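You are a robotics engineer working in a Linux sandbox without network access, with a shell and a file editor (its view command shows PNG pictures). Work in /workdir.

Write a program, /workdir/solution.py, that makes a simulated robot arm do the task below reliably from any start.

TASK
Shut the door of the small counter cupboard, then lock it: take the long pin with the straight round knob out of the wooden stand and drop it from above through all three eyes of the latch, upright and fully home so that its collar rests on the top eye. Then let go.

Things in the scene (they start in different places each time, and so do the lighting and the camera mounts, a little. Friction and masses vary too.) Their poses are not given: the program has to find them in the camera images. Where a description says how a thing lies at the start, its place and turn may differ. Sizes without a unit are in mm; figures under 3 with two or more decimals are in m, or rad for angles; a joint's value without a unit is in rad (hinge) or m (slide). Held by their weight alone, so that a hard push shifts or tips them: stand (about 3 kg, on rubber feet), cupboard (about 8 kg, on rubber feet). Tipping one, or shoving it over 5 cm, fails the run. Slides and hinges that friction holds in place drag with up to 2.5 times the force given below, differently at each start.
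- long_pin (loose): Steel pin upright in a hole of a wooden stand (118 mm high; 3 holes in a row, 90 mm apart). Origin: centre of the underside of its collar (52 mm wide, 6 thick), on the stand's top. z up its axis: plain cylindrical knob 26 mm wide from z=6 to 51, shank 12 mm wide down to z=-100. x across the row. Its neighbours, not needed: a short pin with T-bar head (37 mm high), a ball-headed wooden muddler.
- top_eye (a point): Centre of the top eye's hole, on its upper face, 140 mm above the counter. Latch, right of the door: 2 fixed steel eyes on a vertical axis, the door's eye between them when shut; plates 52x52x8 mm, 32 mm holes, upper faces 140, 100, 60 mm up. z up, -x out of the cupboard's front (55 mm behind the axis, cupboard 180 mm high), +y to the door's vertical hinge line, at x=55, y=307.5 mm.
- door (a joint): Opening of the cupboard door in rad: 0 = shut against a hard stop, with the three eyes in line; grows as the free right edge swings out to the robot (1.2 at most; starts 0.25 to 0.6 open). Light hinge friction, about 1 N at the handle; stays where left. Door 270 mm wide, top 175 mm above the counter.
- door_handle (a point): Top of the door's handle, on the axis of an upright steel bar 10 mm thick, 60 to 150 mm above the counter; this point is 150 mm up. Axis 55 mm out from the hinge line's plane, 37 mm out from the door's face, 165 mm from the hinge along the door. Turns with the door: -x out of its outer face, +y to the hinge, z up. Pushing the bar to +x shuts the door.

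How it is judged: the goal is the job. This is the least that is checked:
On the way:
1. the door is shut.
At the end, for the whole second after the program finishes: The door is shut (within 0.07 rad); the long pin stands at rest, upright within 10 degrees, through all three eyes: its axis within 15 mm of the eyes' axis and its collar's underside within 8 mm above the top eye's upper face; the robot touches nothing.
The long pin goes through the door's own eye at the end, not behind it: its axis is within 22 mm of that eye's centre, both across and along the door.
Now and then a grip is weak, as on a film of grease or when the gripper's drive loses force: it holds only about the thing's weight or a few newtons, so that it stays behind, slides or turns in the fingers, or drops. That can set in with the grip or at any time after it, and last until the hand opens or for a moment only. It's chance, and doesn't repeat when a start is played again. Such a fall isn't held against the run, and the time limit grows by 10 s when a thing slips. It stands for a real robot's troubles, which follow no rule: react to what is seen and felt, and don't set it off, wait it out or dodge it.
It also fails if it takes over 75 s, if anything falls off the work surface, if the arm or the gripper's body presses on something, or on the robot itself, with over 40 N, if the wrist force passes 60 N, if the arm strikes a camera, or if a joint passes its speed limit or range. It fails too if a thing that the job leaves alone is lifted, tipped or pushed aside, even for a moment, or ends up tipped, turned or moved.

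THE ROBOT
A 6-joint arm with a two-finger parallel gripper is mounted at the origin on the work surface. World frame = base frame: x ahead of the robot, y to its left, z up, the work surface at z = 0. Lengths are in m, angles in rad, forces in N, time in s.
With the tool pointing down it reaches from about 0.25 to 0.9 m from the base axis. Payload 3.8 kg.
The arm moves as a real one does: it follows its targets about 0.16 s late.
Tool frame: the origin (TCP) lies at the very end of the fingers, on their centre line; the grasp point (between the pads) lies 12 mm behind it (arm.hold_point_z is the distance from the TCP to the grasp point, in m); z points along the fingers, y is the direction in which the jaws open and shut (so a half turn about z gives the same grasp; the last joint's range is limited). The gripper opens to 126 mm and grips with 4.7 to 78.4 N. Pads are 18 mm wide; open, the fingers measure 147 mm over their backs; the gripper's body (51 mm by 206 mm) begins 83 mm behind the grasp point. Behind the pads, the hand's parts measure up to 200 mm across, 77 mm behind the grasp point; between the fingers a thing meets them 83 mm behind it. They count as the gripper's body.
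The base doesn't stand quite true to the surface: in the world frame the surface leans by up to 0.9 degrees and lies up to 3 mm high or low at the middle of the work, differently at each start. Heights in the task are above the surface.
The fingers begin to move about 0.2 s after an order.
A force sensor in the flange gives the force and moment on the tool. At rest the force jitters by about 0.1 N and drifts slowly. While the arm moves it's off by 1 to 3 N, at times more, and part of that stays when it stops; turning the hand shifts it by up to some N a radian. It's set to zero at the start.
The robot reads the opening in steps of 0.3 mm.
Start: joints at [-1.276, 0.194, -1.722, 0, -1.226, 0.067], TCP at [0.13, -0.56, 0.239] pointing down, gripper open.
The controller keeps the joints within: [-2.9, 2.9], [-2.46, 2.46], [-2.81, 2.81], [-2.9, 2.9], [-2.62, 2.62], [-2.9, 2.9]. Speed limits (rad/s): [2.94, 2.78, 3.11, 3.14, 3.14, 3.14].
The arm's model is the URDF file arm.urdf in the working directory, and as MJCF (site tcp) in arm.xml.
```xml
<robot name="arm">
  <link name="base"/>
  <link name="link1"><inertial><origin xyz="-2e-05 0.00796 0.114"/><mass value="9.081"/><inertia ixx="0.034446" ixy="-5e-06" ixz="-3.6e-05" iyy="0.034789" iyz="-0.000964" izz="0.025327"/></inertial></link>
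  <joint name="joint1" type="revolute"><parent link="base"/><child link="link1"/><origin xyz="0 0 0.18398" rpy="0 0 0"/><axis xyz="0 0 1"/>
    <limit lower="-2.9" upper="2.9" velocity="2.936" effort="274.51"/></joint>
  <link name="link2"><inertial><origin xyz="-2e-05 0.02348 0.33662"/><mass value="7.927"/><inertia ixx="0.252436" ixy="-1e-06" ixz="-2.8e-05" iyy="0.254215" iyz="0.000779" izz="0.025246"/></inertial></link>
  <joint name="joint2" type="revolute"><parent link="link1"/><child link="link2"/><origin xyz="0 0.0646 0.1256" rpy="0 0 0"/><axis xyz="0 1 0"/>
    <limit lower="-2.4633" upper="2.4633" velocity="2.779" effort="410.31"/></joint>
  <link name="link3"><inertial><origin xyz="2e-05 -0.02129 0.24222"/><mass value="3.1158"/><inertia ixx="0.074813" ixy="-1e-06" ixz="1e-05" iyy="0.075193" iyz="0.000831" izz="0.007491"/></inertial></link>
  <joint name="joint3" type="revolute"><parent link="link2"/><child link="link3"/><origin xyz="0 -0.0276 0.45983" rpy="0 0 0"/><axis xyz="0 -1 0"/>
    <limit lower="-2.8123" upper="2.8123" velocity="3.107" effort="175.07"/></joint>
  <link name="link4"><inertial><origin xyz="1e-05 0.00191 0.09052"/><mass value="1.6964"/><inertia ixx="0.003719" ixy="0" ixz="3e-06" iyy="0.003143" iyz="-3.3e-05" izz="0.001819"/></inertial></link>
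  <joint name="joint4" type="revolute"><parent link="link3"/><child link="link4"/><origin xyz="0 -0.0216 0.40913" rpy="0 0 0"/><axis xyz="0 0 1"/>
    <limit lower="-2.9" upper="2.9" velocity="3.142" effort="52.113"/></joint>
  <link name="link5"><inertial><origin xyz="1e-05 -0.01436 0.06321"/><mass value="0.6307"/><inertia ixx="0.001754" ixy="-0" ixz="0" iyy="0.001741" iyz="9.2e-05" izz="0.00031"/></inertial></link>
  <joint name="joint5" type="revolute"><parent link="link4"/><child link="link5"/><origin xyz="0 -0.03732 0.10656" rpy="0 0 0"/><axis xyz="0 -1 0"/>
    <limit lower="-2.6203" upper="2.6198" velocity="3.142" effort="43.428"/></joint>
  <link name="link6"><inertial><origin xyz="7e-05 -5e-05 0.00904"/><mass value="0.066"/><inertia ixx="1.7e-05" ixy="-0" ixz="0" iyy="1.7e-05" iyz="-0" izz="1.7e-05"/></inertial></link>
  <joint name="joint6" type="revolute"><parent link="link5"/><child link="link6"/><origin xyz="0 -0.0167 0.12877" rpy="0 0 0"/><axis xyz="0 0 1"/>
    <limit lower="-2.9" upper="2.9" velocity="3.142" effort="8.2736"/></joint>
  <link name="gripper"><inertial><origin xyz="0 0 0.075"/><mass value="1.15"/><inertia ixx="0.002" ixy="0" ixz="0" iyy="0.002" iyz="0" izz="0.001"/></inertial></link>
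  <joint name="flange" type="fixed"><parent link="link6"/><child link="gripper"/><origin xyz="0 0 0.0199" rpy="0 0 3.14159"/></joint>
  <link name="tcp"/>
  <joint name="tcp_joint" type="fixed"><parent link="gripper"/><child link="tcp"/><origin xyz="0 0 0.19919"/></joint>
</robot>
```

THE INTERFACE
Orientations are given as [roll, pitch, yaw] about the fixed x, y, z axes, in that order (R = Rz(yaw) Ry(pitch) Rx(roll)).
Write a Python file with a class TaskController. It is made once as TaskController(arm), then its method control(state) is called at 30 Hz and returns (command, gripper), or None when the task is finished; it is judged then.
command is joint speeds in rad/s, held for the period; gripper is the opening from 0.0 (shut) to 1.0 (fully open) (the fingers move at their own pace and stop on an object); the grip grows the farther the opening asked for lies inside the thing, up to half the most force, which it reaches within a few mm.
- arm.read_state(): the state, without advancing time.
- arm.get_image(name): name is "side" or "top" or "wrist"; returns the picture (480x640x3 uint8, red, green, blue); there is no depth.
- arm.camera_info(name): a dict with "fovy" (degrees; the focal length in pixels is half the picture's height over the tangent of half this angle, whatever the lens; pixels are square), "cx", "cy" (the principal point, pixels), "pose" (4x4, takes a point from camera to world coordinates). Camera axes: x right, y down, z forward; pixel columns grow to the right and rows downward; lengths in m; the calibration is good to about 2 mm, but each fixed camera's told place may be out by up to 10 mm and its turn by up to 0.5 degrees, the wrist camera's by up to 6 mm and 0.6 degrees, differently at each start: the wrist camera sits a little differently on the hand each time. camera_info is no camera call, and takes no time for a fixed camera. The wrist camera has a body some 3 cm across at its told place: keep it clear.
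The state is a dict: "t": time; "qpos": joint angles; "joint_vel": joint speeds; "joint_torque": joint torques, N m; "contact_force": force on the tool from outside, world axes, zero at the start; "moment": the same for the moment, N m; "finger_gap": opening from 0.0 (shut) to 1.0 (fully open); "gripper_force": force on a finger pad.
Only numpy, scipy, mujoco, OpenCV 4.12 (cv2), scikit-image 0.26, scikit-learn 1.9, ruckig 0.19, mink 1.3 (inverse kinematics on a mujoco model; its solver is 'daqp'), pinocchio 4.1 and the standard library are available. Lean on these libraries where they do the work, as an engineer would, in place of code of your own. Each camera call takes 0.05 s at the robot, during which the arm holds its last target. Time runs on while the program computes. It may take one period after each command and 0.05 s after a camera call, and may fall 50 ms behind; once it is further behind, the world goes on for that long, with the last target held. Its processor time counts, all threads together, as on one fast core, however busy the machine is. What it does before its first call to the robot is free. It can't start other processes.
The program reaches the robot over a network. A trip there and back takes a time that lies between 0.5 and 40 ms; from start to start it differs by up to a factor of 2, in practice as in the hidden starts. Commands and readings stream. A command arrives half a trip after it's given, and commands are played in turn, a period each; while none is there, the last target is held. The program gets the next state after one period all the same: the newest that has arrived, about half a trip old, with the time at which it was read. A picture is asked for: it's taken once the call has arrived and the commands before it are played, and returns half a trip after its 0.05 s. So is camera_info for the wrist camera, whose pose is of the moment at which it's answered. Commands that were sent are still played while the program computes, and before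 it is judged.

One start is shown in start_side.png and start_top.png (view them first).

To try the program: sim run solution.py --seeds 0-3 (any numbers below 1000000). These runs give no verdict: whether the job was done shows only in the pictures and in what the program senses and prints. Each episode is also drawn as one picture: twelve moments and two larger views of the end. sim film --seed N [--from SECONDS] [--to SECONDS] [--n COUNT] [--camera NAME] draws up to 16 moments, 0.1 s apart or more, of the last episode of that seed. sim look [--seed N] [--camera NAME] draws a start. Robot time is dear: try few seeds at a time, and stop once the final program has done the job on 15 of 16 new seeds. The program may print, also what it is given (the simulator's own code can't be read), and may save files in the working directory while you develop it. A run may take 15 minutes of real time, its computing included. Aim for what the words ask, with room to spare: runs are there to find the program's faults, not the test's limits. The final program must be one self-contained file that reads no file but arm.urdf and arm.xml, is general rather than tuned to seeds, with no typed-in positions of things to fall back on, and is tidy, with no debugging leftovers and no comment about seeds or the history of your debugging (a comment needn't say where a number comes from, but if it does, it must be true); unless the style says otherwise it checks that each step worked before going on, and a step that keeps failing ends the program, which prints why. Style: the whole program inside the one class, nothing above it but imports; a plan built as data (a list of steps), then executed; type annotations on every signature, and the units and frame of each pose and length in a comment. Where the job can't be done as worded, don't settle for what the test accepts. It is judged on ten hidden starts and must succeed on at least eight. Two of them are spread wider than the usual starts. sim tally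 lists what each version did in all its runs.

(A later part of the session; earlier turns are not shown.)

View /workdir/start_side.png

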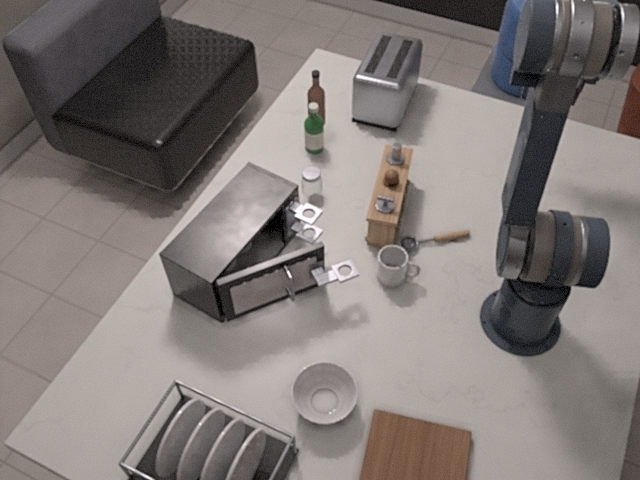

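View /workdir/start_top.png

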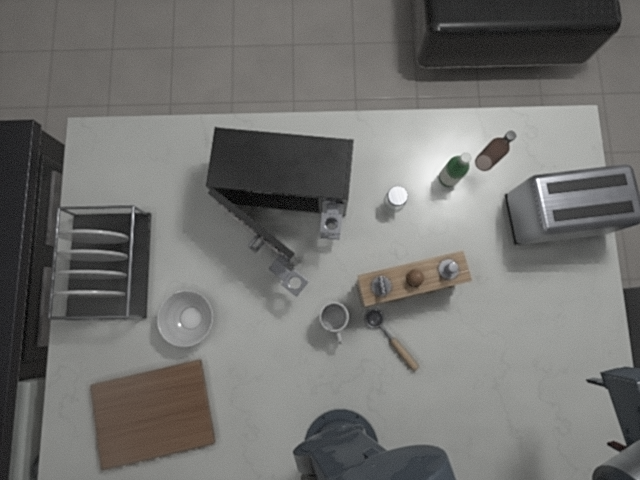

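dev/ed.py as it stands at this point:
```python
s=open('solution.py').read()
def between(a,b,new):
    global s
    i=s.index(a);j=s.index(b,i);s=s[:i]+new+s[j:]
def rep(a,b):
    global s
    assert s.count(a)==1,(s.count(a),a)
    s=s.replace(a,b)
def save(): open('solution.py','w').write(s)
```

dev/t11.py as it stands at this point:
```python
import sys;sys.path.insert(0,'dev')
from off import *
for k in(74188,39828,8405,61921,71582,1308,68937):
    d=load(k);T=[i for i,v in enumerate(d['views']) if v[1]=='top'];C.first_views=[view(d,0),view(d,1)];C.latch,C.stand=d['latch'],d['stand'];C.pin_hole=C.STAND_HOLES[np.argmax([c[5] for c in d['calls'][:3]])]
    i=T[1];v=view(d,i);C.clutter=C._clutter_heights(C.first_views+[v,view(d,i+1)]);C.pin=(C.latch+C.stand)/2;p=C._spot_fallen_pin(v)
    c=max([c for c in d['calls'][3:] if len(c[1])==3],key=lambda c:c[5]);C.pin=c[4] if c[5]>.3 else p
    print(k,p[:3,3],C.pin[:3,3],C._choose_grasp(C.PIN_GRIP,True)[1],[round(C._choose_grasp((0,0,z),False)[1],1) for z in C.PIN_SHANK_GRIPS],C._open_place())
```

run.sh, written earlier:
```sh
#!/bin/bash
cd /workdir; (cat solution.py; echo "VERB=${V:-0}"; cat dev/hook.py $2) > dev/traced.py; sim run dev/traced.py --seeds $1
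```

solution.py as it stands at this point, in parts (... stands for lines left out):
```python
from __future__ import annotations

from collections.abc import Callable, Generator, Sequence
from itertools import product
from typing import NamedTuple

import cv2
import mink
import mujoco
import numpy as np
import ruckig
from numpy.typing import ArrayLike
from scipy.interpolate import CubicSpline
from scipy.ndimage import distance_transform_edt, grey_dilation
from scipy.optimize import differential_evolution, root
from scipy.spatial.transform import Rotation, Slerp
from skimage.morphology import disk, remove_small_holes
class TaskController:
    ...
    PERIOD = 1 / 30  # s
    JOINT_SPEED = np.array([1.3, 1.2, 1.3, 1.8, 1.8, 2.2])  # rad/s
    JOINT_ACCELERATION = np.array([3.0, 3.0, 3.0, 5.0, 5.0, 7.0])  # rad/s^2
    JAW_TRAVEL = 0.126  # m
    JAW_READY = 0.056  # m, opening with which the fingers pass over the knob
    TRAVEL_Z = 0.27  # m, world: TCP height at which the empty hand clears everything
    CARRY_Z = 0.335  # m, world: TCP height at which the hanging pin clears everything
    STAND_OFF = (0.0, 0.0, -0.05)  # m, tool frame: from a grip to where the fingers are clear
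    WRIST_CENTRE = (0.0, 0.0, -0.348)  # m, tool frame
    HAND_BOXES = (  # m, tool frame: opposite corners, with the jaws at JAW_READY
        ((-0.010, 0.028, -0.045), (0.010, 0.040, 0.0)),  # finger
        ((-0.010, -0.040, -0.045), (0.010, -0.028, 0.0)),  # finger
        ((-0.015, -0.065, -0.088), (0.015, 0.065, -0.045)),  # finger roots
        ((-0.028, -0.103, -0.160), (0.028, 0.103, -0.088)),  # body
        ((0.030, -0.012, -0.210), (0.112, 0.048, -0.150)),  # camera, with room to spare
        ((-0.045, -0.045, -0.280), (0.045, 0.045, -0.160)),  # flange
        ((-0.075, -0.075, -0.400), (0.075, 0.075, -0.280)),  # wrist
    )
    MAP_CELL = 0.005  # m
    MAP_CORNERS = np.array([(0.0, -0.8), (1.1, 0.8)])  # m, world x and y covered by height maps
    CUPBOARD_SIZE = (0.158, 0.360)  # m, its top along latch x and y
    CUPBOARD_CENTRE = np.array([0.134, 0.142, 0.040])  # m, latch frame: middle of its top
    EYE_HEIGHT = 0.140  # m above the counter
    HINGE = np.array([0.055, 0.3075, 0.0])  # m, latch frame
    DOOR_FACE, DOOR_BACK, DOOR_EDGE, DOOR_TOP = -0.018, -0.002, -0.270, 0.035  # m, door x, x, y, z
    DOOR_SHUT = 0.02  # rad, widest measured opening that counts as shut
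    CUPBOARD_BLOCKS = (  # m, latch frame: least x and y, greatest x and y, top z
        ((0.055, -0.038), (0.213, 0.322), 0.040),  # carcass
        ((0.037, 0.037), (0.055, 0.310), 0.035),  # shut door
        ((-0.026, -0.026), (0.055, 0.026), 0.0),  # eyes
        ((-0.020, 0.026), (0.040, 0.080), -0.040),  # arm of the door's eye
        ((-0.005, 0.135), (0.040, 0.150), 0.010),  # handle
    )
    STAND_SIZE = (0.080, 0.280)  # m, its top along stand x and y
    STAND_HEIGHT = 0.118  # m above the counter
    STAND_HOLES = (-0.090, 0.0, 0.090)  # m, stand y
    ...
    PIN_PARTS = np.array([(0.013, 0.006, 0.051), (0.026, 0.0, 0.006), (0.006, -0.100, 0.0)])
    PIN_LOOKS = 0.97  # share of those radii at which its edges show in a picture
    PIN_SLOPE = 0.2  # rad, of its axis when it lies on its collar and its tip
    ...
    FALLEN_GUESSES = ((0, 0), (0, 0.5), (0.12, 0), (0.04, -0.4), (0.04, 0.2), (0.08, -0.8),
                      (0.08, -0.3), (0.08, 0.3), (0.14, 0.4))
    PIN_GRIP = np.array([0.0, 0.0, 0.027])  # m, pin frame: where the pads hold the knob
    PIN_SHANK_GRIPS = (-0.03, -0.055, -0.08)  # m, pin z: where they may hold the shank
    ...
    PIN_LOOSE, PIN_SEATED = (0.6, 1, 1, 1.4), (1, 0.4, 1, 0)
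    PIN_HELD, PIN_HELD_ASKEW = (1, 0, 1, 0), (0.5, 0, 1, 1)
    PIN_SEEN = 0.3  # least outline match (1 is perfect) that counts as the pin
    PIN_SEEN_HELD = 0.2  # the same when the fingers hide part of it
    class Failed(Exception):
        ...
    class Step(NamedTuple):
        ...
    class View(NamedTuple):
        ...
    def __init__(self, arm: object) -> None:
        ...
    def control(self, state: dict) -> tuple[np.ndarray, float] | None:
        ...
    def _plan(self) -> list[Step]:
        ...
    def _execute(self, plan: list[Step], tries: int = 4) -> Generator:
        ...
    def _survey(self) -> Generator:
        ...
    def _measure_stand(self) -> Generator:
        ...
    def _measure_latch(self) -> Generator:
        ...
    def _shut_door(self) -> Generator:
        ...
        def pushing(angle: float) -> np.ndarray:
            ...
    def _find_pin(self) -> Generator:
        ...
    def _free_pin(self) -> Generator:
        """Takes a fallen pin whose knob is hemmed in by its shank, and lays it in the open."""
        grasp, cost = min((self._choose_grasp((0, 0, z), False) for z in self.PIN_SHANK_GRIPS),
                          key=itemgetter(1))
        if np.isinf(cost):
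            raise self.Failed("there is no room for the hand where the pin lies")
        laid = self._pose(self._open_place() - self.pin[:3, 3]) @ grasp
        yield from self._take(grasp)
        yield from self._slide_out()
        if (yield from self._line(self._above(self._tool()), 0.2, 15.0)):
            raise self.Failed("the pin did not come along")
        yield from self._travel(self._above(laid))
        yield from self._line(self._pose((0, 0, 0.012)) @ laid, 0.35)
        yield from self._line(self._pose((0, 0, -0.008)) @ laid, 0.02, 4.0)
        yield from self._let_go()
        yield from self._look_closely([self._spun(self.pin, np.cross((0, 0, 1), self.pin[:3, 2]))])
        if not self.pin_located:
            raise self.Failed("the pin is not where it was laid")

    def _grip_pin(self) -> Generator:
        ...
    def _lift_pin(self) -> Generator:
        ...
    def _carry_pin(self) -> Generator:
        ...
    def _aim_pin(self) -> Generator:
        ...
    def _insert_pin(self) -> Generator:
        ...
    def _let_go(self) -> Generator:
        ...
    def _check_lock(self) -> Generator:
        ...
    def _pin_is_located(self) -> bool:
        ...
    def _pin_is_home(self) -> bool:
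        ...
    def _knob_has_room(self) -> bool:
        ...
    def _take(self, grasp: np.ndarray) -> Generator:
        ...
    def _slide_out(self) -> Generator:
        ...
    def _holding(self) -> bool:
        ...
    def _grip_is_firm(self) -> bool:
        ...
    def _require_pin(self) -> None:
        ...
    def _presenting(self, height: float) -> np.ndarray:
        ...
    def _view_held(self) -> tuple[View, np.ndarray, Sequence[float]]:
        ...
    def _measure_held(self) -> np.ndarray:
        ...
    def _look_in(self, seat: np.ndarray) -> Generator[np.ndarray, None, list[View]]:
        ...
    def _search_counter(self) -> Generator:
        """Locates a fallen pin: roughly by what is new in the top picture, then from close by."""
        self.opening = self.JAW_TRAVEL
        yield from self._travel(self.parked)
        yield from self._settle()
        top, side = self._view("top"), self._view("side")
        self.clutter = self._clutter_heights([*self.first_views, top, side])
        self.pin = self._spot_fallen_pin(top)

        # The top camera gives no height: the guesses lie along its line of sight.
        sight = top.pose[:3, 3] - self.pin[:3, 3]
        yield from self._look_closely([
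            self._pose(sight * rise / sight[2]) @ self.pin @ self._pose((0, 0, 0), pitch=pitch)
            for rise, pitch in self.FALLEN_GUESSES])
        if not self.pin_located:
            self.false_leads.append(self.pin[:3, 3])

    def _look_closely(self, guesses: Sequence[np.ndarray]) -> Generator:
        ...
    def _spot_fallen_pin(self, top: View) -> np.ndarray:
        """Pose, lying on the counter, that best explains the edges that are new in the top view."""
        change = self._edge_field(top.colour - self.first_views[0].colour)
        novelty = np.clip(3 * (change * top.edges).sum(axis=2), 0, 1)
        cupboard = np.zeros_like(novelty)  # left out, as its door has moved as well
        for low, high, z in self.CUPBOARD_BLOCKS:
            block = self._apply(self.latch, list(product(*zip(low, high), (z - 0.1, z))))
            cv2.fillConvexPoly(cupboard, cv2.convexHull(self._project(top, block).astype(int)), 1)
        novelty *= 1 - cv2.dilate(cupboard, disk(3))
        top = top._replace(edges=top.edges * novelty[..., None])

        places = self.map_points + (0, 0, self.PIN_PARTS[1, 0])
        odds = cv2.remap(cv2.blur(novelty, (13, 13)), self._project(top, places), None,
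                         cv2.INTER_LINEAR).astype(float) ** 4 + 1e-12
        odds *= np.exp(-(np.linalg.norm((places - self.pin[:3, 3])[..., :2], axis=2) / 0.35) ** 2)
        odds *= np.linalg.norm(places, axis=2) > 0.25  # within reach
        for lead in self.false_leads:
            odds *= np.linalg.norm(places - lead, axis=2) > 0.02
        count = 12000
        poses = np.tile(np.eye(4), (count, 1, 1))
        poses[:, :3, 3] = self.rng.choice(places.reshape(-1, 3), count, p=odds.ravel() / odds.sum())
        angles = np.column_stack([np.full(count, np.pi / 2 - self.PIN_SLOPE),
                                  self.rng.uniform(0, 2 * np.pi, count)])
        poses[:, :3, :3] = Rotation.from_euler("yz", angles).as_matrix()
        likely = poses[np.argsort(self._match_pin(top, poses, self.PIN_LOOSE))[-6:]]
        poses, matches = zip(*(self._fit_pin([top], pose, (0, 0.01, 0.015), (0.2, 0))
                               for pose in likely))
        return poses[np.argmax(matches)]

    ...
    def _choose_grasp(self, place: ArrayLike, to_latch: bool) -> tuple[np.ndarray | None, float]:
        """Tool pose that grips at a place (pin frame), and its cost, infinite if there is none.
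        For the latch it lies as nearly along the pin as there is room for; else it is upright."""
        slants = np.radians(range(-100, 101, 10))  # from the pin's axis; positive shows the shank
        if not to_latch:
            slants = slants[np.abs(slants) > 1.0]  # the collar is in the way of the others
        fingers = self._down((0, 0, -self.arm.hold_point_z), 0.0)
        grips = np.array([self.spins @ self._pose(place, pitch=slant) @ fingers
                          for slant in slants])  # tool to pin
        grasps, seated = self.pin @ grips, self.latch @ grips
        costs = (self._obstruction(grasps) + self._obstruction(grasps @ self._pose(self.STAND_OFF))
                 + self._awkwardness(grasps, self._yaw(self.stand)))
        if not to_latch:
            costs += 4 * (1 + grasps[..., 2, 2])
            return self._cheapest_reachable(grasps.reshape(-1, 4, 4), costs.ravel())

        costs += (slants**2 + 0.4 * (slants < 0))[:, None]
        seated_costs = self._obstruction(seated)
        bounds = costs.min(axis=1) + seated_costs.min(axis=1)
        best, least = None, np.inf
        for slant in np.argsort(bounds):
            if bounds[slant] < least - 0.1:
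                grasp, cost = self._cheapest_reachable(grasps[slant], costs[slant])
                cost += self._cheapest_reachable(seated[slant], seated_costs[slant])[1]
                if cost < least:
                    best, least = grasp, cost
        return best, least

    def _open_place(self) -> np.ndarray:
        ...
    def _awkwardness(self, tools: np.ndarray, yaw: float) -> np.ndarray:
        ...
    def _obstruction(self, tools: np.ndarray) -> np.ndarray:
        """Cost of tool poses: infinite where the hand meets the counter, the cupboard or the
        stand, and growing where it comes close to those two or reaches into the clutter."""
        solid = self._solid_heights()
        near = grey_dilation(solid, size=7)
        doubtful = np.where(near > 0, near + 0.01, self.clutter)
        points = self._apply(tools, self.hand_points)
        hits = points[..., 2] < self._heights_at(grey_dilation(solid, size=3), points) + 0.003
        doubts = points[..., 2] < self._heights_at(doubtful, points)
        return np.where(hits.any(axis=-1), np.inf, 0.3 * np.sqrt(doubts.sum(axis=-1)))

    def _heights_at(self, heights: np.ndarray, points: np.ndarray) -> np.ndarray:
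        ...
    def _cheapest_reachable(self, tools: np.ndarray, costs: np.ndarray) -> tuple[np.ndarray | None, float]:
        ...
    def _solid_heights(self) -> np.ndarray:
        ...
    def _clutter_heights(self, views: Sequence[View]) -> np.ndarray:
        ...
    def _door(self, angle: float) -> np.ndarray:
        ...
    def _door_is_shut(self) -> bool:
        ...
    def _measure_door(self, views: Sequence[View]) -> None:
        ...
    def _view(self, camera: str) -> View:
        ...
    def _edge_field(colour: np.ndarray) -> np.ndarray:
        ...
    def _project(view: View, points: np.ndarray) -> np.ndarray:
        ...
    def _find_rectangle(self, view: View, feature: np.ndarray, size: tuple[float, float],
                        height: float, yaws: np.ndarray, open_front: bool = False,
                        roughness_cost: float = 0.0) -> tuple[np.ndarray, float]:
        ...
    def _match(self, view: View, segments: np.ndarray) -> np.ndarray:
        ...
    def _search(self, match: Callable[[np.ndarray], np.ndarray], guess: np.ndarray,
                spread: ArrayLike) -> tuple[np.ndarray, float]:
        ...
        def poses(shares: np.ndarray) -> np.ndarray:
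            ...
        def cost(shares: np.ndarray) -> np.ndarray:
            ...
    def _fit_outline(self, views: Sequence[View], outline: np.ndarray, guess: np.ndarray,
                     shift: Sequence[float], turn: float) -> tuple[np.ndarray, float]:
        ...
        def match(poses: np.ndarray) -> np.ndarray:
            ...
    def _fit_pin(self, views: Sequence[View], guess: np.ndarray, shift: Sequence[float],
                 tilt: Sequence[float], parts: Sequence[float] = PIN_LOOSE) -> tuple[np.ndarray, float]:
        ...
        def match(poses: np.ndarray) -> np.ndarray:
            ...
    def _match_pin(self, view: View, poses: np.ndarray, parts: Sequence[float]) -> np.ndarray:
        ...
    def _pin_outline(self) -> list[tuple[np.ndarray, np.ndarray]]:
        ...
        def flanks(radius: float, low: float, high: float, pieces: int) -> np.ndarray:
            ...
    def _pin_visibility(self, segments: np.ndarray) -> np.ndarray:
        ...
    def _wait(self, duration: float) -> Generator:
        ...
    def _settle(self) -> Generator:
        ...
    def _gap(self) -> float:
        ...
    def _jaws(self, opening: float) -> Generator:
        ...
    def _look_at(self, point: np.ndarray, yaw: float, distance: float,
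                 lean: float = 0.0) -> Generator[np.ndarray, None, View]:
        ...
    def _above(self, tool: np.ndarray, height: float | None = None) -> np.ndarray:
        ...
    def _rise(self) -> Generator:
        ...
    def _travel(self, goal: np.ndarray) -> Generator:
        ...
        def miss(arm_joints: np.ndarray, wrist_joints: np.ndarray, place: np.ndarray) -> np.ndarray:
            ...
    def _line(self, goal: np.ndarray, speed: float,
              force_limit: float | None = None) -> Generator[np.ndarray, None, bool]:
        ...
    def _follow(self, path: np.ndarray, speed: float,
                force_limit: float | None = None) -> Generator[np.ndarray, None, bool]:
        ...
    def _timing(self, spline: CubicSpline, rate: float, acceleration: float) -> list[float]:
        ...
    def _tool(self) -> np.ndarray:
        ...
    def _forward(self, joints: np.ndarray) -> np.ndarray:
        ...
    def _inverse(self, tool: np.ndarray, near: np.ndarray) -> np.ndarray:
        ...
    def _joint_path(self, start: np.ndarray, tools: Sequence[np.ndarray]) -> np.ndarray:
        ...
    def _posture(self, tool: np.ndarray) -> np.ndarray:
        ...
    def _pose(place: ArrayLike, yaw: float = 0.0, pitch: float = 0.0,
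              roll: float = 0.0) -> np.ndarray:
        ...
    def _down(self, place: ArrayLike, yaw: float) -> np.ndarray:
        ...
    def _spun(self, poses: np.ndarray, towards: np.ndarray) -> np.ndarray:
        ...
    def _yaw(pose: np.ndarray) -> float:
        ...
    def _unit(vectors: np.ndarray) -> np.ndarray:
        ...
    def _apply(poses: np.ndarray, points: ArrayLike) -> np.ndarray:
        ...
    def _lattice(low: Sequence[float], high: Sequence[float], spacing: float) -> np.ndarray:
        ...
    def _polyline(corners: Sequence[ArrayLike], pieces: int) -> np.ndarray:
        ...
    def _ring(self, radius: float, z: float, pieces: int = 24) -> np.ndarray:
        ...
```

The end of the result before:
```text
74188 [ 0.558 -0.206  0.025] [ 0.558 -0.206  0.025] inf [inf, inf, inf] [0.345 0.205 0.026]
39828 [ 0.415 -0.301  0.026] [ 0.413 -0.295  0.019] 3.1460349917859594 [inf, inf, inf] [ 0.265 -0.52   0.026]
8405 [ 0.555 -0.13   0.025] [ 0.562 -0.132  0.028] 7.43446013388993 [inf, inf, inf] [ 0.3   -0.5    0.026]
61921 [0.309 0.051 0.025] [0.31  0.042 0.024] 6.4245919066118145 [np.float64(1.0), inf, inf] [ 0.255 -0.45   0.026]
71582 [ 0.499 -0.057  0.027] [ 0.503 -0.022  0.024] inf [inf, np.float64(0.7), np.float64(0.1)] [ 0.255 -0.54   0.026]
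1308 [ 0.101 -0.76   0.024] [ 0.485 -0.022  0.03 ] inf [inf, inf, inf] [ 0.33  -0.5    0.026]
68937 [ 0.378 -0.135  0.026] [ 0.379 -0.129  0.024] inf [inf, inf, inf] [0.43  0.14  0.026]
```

```bash
cd /workdir; python - <<'E'
import sys;sys.path.insert(0,'dev')
from ed import *
rep("from typing import","from operator import itemgetter\nfrom typing import")
rep("""        if not to_latch:
            slants = slants[np.abs(slants) > 1.0]  # the collar is in the way of the others
        fingers = self._down((0, 0, -self.arm.hold_point_z), 0.0)
""","""        depth = self.arm.hold_point_z  # m, of the fingertips beyond the place
        if not to_latch:  # the shank lies close to the collar and to the counter
            slants, depth = slants[np.abs(slants) > 1.0], 0.005
        fingers = self._down((0, 0, -depth), 0.0)
""")
rep("""        hits = points[..., 2] < self._heights_at(grey_dilation(solid, size=3), points) + 0.003
""","""        hits = points[..., 2] < self._heights_at(certain, points)
""")
rep("""        near = grey_dilation(solid, size=7)
""","""        counter = self.stand[2, 3] - self.STAND_HEIGHT  # m, world
        certain = grey_dilation(np.where(solid > 0, solid + 0.003, counter), size=3)
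        near = grey_dilation(solid, size=7)
""")
between("        odds *= np.exp(","        for lead in","""        odds *= (1 - np.linalg.norm((places - self.dropped_at)[..., :2], axis=2) / 0.55).clip(0)
        odds *= np.linalg.norm(places, axis=2) > 0.25  # within reach
""".replace("self.dropped_at","self.pin[:3, 3]"))
save()
E
python dev/t11.py; dev/run.sh 15,17,18,19 dev/drop.py
```

```text
74188 [ 0.559 -0.206  0.025] [ 0.559 -0.206  0.025] inf [np.float64(1.7), np.float64(1.4), inf] [0.345 0.205 0.026]
39828 [ 0.415 -0.301  0.026] [ 0.413 -0.295  0.019] 2.292048184228418 [np.float64(0.0), np.float64(0.0), np.float64(0.9)] [ 0.265 -0.52   0.026]
8405 [ 0.556 -0.13   0.025] [ 0.562 -0.132  0.028] 7.43446013388993 [inf, inf, inf] [ 0.3   -0.5    0.026]
61921 [0.308 0.051 0.026] [0.31  0.042 0.024] 6.4245919066118145 [np.float64(0.4), np.float64(0.1), np.float64(0.1)] [ 0.255 -0.45   0.026]
71582 [ 0.499 -0.056  0.026] [ 0.503 -0.022  0.024] inf [inf, np.float64(1.0), np.float64(0.1)] [ 0.255 -0.54   0.026]
1308 [ 0.48  -0.029  0.026] [ 0.485 -0.022  0.03 ] inf [inf, inf, inf] [ 0.33  -0.5    0.026]
68937 [ 0.378 -0.135  0.027] [ 0.379 -0.129  0.024] inf [np.float64(2.0), np.float64(0.7), np.float64(1.7)] [0.43  0.14  0.026]
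seed 15: stopped at 75.00 s: out of time (75.0 s, 3.88 s of it while the program computed)
  peaks (forces smoothed over 0.04 s; joint_speed as a share of its limit): {'wrist_N': 10.57, 'joint_speed': 0.7}
  printed:
    [0.0] survey
    [0.0] measure stand
        0.5    0.23    0.15[6.1] measure latch
        door 0.442
    [10.3] shut door
        contact [27.319 83.001 15.777]
        door -0.002
    [17.9] grip pin
        grasp [ 0.436 -0.462  0.124] z [ 0. -0. -1.] x [0.501 0.866 0.   ] q [-0.754  0.419 -1.675  0.    -1.048 -1.8  ]
        pin [ 438.8 -459.4  110.3] [ 0. -0.  1.] d [-3.7  0.8  1.7] [0. 0.] m 0.31 gap 25.3 F 39.2
    [23.0] lift pin
        pin [ 437.9 -459.7  169.2] [-0.006 -0.01   1.   ] d [ 0.2 -0.4 -1.2] [ 0.013 -0.   ] m 0.27 gap 25.3 F 39.2
        pin [ 439.5 -457.8  169.6] [-0.026 -0.046  0.999] d [-2.2  0.1 11.2] [ 0.055 -0.   ] m 0.29 gap 25.3 F 39.2
    [25.3] carry pin
    26.8 s: 'carry pin' failed: the pin has left the fingers
    [26.8] find pin
        pin [445.4 -38.7  25.5] [ 0.001  0.995 -0.103] d [ -1.   1. -10.] [ 0.295 -0.056] m 0.38 gap 126.0 F 0.0
        pin [445.4 -35.9  24.6] [-0.021  0.958 -0.286] d [ 0.6 -0.   2.9] [0.186 0.016] m 0.46 gap 126.0 F 0.0
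    [35.9] free pin
        grasp [ 0.445 -0.089  0.036] z [-0.286 -0.109 -0.952] x [-0.029 -0.992  0.122] q [-0.024  0.406 -1.966 -0.133 -1.062  1.676]
        pin [ 253.8 -539.8   17. ] [-0.016  0.963 -0.269] d [0.9 1.3 1.2] [-0.019 -0.006] m 0.55 gap 126.0 F 0.0
        pin [ 253.8 -539.7   16.8] [-0.017  0.964 -0.267] d [ 0.2 -0.   0.2] [-0.001  0.001] m 0.55 gap 126.0 F 0.0
    [55.0] grip pin
        grasp [ 0.253 -0.522  0.001] z [ 0.014 -0.713 -0.701] x [-0.012  0.701 -0.713] q [-0.978  0.416 -2.444 -2.348 -0.574 -0.279]
        pin [ 255.3 -537.9   15.6] [-0.017  0.964 -0.267] d [-0.6  1.2  2. ] [ 0. -0.] m 0.22 gap 25.3 F 39.0
    [60.8] lift pin
        pin [ 241.2 -553.9   81.1] [-0.017  0.956 -0.294] d [-0.1 -0.4 -1.3] [-0.026  0.   ] m 0.28 gap 25.3 F 39.0
        pin [ 240.9 -555.7   81. ] [-0.016  0.952 -0.305] d [-0.8 -0.7  9. ] [-0.037 -0.   ] m 0.28 gap 25.3 F 39.0
    [64.6] carry pin
    [66.5] aim pin
        pin [472.9  44.2 314.8] [0.008 0.027 1.   ] d [-0.3  0.4 -2.7] [-0.027 -0.   ] m 0.27 gap 25.3 F 39.0
        pin [472.9  44.3 314.4] [0.009 0.03  0.999] d [-0.3  0.3  8.9] [-0.031 -0.   ] m 0.27 gap 25.3 F 39.0
    [67.8] insert pin
    key 71582 mount [ 6.176 -3.308  3.329] final pin in latch [ -1.174   0.594 999.999   0.454  -0.318  -1.659]
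        contact [ 3.151  8.921 17.964]
        pin [472.7  44.9 137.1] [0.006 0.015 1.   ] d [-0.4 -0.6 -1.8] [-0.019 -0.   ] m 0.27 gap 25.3 F 39.0
        pin [472.7  45.5 136.1] [0.008 0.021 1.   ] d [-1.  -0.9  9.2] [-0.025  0.   ] m 0.28 gap 25.3 F 39.0
    [73.3] let go
    [74.7] check lock
seed 17: ran (79.31 s, 4.42 s of it while the program computed)
  peaks (forces smoothed over 0.04 s; joint_speed as a share of its limit): {'wrist_N': 8.02, 'joint_speed': 0.7}
  printed:
    [0.0] survey
    [0.0] measure stand
        0.17    0.25    0.55[6.2] measure latch
        door 0.324
    [10.2] shut door
        contact [28.641 82.645 15.777]
        door -0.003
    [17.4] grip pin
        grasp [ 0.398 -0.226  0.131] z [ 0. -0. -1.] x [0.412 0.911 0.   ] q [-0.432  0.063 -2.104  0.    -0.975 -1.579]
        pin [ 398.6 -224.3  116.3] [ 0. -0.  1.] d [-2.  -0.5  0.4] [-0. -0.] m 0.34 gap 25.3 F 39.2
    [22.0] lift pin
        pin [ 397.6 -224.5  173.5] [-0.013 -0.029  0.999] d [ 0.1 -0.5 -2.7] [ 0.032 -0.   ] m 0.35 gap 25.3 F 39.2
        pin [ 397.1 -224.7  171.8] [-0.02  -0.044  0.999] d [ 0.6 -0.8  7.6] [ 0.048 -0.   ] m 0.36 gap 25.3 F 39.2
    [24.2] carry pin
    25.2 s: 'carry pin' failed: the pin has left the fingers
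    [25.2] find pin
        pin [ 554.2 -103.   141.9] [0. 0. 1.] d [-8.4  2.1  5. ] [0. 0.] m 0.21 gap 126.0 F 0.0
        door -0.007
        pin [ 485.6 -225.7   23.2] [-0.736 -0.669 -0.102] d [ 3.5 16.2  4.1] [0.295 0.127] m 0.35 gap 126.0 F 0.0
        pin [ 488.2 -223.2   26.7] [-0.706 -0.636 -0.312] d [-3.1 -0.1 -4. ] [ 0.213 -0.001] m 0.52 gap 126.0 F 0.0
    [36.9] free pin
        grasp [ 0.528 -0.188  0.039] z [ 0.094  0.108 -0.99 ] x [0.733 0.665 0.142] q [-0.358  0.373 -1.936  0.189 -0.79  -1.226]
        contact [-100.02   278.628  -94.507]
        pin [428.8 138.7  27.1] [-0.719 -0.626 -0.303] d [ 0.1 -0.3  2.9] [-0.011 -0.016] m 0.59 gap 126.0 F 0.0
        pin [428.7 138.7  26.2] [-0.719 -0.624 -0.306] d [ 0.8 -0.   0.3] [ 0.003 -0.002] m 0.59 gap 126.0 F 0.0
    [54.2] grip pin
        grasp [0.415 0.126 0.009] z [ 0.459  0.406 -0.79 ] x [0.598 0.516 0.613] q [-0.023  0.139 -2.717 -1.105  0.484  0.432]
        pin [429.4 141.7  26. ] [-0.719 -0.624 -0.306] d [ 1.  -2.3 -2.3] [ 0. -0.] m 0.38 gap 25.3 F 38.9
    [60.0] lift pin
        pin [425.5 164.8  89.3] [-0.724 -0.626 -0.289] d [1.1 0.2 0.1] [-0.018 -0.   ] m 0.47 gap 25.3 F 38.9
        pin [423.8 165.2  81.3] [-0.75  -0.65  -0.123] d [ 8.5 -1.2 15.5] [-0.187 -0.   ] m 0.45 gap 25.3 F 38.9
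    [64.1] carry pin
    [65.7] aim pin
        pin [ 561.9 -106.8  310.1] [0.033 0.009 0.999] d [-1.9  0.6 -0.5] [0.035 0.   ] m 0.48 gap 25.3 F 38.9
        pin [ 558.7 -106.8  309.8] [0.096 0.024 0.995] d [-5.1  1.3 11.2] [0.099 0.   ] m 0.53 gap 25.3 F 38.9
    [67.1] insert pin
        contact [10.747  2.934 27.552]
        pin [ 563.5 -107.   138.2] [0.03  0.006 1.   ] d [-1.1  0.5 -1.1] [ 0.034 -0.   ] m 0.31 gap 25.3 F 38.8
        pin [ 555.4 -107.7  137.4] [0.094 0.022 0.995] d [-9.1  1.7 10.2] [0.1 0. ] m 0.36 gap 25.3 F 38.8
    [72.0] let go
    key 68937 mount [-0.281  1.585  5.628] final pin in latch [ -3.504  -1.71  999.992   0.658   0.142   4.664]
    [73.5] check lock
        pin [ 559.5 -107.7  133.3] [0. 0. 1.] d [-3.  -2.4 -3.7] [0. 0.] m 0.41 gap 126.0 F 0.0
        door -0.001
    The door is shut and the pin is home.
    key 68937 mount [-0.281  1.585  5.628] final pin in latch [   0.       0.    1000.      -3.      -2.393   -3.707]
seed 18: ran (64.82 s, 3.81 s of it while the program computed)
  peaks (forces smoothed over 0.04 s; joint_speed as a share of its limit): {'wrist_N': 9.4, 'joint_speed': 0.7}
  printed:
    [0.0] survey
    [0.0] measure stand
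        0.52    0.23    0.15[6.5] measure latch
        door 0.596
    [10.5] shut door
        contact [27.223 83.082 15.848]
        door -0.004
    [18.7] grip pin
        grasp [ 0.645 -0.282  0.137] z [ 0. -0. -1.] x [0.025 1.    0.   ] q [-0.358  0.54  -1.47   0.    -1.132 -1.903]
        pin [ 645.5 -280.1  122.2] [-0.  0.  1.] d [-2.2 -0.4  0.6] [-0. -0.] m 0.29 gap 25.3 F 39.2
    [23.7] lift pin
        pin [ 645.4 -280.4  181.9] [0.    0.007 1.   ] d [ 0.4  0.  -0.2] [-0.007 -0.   ] m 0.26 gap 25.3 F 39.2
        pin [ 645.8 -280.6  175.9] [-0.002 -0.091  0.996] d [0.5 0.4 5.8] [ 0.091 -0.   ] m 0.32 gap 25.3 F 39.2
    [25.9] carry pin
    27.1 s: 'carry pin' failed: the pin has left the fingers
    [27.1] find pin
        pin [489.3  50.5 146.3] [0. 0. 1.] d [-9.   0.6  7.9] [0. 0.] m 0.22 gap 126.0 F 0.0
        door 0.004
        pin [349.3 -74.4  24.7] [0.957 0.182 0.224] d [-0.1 -5.9 -4.4] [-0.027  0.016] m 0.38 gap 126.0 F 0.0
        pin [349.4 -74.5  25. ] [0.958 0.182 0.22 ] d [-0.3 -0.1  0.1] [0.004 0.   ] m 0.38 gap 126.0 F 0.0
    [39.5] grip pin
        grasp [ 0.373 -0.067  0.02 ] z [-0.171  0.193 -0.966] x [-0.957 -0.264  0.117] q [-0.218  0.269 -2.16   0.189 -0.934  2.539]
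        pin [350.  -73.8  23. ] [0.958 0.182 0.22 ] d [2.1 0.3 0.2] [-0.  0.] m 0.3 gap 25.3 F 38.9
    [45.6] lift pin
        pin [354.4 -77.8  87.1] [0.958 0.182 0.22 ] d [ 0.3  0.9 -0. ] [0. 0.] m 0.34 gap 25.3 F 38.9
        pin [352.9 -79.1  90.7] [0.964 0.193 0.182] d [-3.8  0.8 11.1] [0.041 0.   ] m 0.38 gap 25.3 F 38.9
    [49.1] carry pin
    [51.2] aim pin
        pin [501.6  48.5 311.8] [ 0.022 -0.02   1.   ] d [ 0.2  1.4 -1. ] [ 0.03 -0.  ] m 0.37 gap 25.3 F 38.9
        pin [502.   48.  311.9] [ 0.03  -0.026  0.999] d [ 0.8  1.3 11.2] [0.04 0.  ] m 0.48 gap 25.3 F 38.9
    [52.5] insert pin
        contact [ 7.384 -4.856 28.852]
        pin [501.5  50.7 142.3] [ 0.007 -0.007  1.   ] d [-1.3  2.2  0.1] [0.013 0.   ] m 0.26 gap 25.3 F 38.8
        pin [500.2  48.9 145.5] [-0.125  0.093  0.988] d [-1.3  0.  15.3] [-0.152 -0.   ] m 0.25 gap 25.3 F 38.8
    [57.6] let go
    [59.1] check lock
        pin [496.6  48.2 140.7] [0. 0. 1.] d [-1.6 -0.7  2.2] [0. 0.] m 0.41 gap 126.0 F 0.0
        door 0.002
    The door is shut and the pin is home.
    key 50402 mount [-1.288 -4.917  2.59 ] final pin in latch [   0.       0.    1000.      -1.565   -0.742    2.232]
seed 19: stopped at 75.00 s: out of time (75.0 s, 4.58 s of it while the program computed)
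  peaks (forces smoothed over 0.04 s; joint_speed as a share of its limit): {'wrist_N': 8.45, 'joint_speed': 0.7}
  printed:
    [0.0] survey
    [0.0] measure stand
        0.13    0.19    0.5[6.4] measure latch
        door 0.351
    [10.5] shut door
        contact [29.148 82.884 15.823]
        door -0.004
    [17.9] grip pin
        grasp [ 0.444 -0.175  0.13 ] z [ 0. -0. -1.] x [0.869 0.494 0.   ] q [-0.294  0.105 -2.061  0.    -0.976 -0.811]
        pin [ 444.4 -175.3  117.5] [0. 0. 1.] d [-0.1  0.4  3. ] [-0. -0.] m 0.24 gap 25.3 F 39.2
    [22.4] lift pin
        pin [ 444.2 -176.   175.7] [-0.02  -0.012  1.   ] d [ 0.3  0.8 -1.8] [0.024 0.   ] m 0.25 gap 25.3 F 39.2
        pin [ 442.3 -175.9  171.4] [-0.038 -0.022  0.999] d [ 1.8 -0.3  5.9] [0.043 0.   ] m 0.27 gap 25.3 F 39.2
    [24.6] carry pin
    25.6 s: 'carry pin' failed: the pin has left the fingers
    [25.6] find pin
        pin [520.2  35.  136.9] [0. 0. 1.] d [-8.1 -2.  -3.9] [0. 0.] m 0.21 gap 126.0 F 0.0
        door -0.002
        pin [515.2 -99.   27.5] [-0.524 -0.847 -0.083] d [ 0.5  1.1 10.8] [0.279 0.094] m 0.28 gap 126.0 F 0.0
        pin [515.2 -99.   27.7] [-0.524 -0.848 -0.083] d [-0.2  0.1 -0.1] [0. 0.] m 0.28 gap 126.0 F 0.0
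        pin [ 527.9 -100.4   26.4] [-0.404 -0.862 -0.307] d [-1.7 12.   3.7] [0.018 0.198] m 0.42 gap 126.0 F 0.0
        pin [ 527.9 -100.5   25.5] [-0.394 -0.873 -0.287] d [0.9 0.  0.4] [-0.02   0.015] m 0.44 gap 126.0 F 0.0
    [37.8] free pin
        grasp [ 0.559 -0.03   0.044] z [-0.126  0.178 -0.976] x [-0.378 -0.918 -0.119] q [-0.089  0.486 -1.768  0.194 -1.04   1.75 ]
        pin [ 263.1 -537.    18.8] [-0.402 -0.876 -0.268] d [-0.8 -1.4  1.4] [-0.018 -0.007] m 0.53 gap 126.0 F 0.0
        pin [ 263.2 -537.    18.6] [-0.401 -0.875 -0.272] d [ 0.2  0.1 -0. ] [0.005 0.001] m 0.53 gap 126.0 F 0.0
    [57.3] grip pin
        grasp [ 0.253 -0.56  -0.   ] z [ 0.04   0.092 -0.995] x [0.414 0.904 0.101] q [-1.127  0.587 -1.71   0.096 -0.913 -2.33 ]
        pin [ 264.3 -537.9   20.8] [-0.401 -0.875 -0.272] d [-2.3  0.9 -0.3] [-0. -0.] m 0.21 gap 25.3 F 39.2
    [62.4] lift pin
        pin [ 259.8 -542.6   85. ] [-0.398 -0.867 -0.299] d [ 0.2  0.1 -0. ] [ 0.029 -0.   ] m 0.42 gap 25.3 F 39.2
        pin [ 259.7 -542.8   84.6] [-0.398 -0.867 -0.299] d [ 0.5  0.  12.2] [ 0.029 -0.   ] m 0.42 gap 25.3 F 39.2
    [65.8] carry pin
    [68.4] aim pin
        pin [526.8  38.7 306. ] [ 0.025 -0.022  0.999] d [-0.9 -0.2 -0.5] [ 0.034 -0.   ] m 0.43 gap 25.3 F 39.2
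        pin [526.8  38.6 306.1] [ 0.024 -0.021  0.999] d [-0.8 -0.3 11.6] [ 0.032 -0.   ] m 0.43 gap 25.3 F 39.2
    [69.6] insert pin
    key 68185 mount [ 3.026 -0.265  0.393] final pin in latch [ -1.168  -1.146 999.999   0.414   0.426  27.837]
        contact [ 9.46  -4.834 30.014]
seed 15 drawn, picture: /workdir/pics/film_27_15.png
seed 17 drawn, picture: /workdir/pics/film_27_17.png
seed 18 drawn, picture: /workdir/pics/film_27_18.png
seed 19 drawn, picture: /workdir/pics/film_27_19.png
4 run
```

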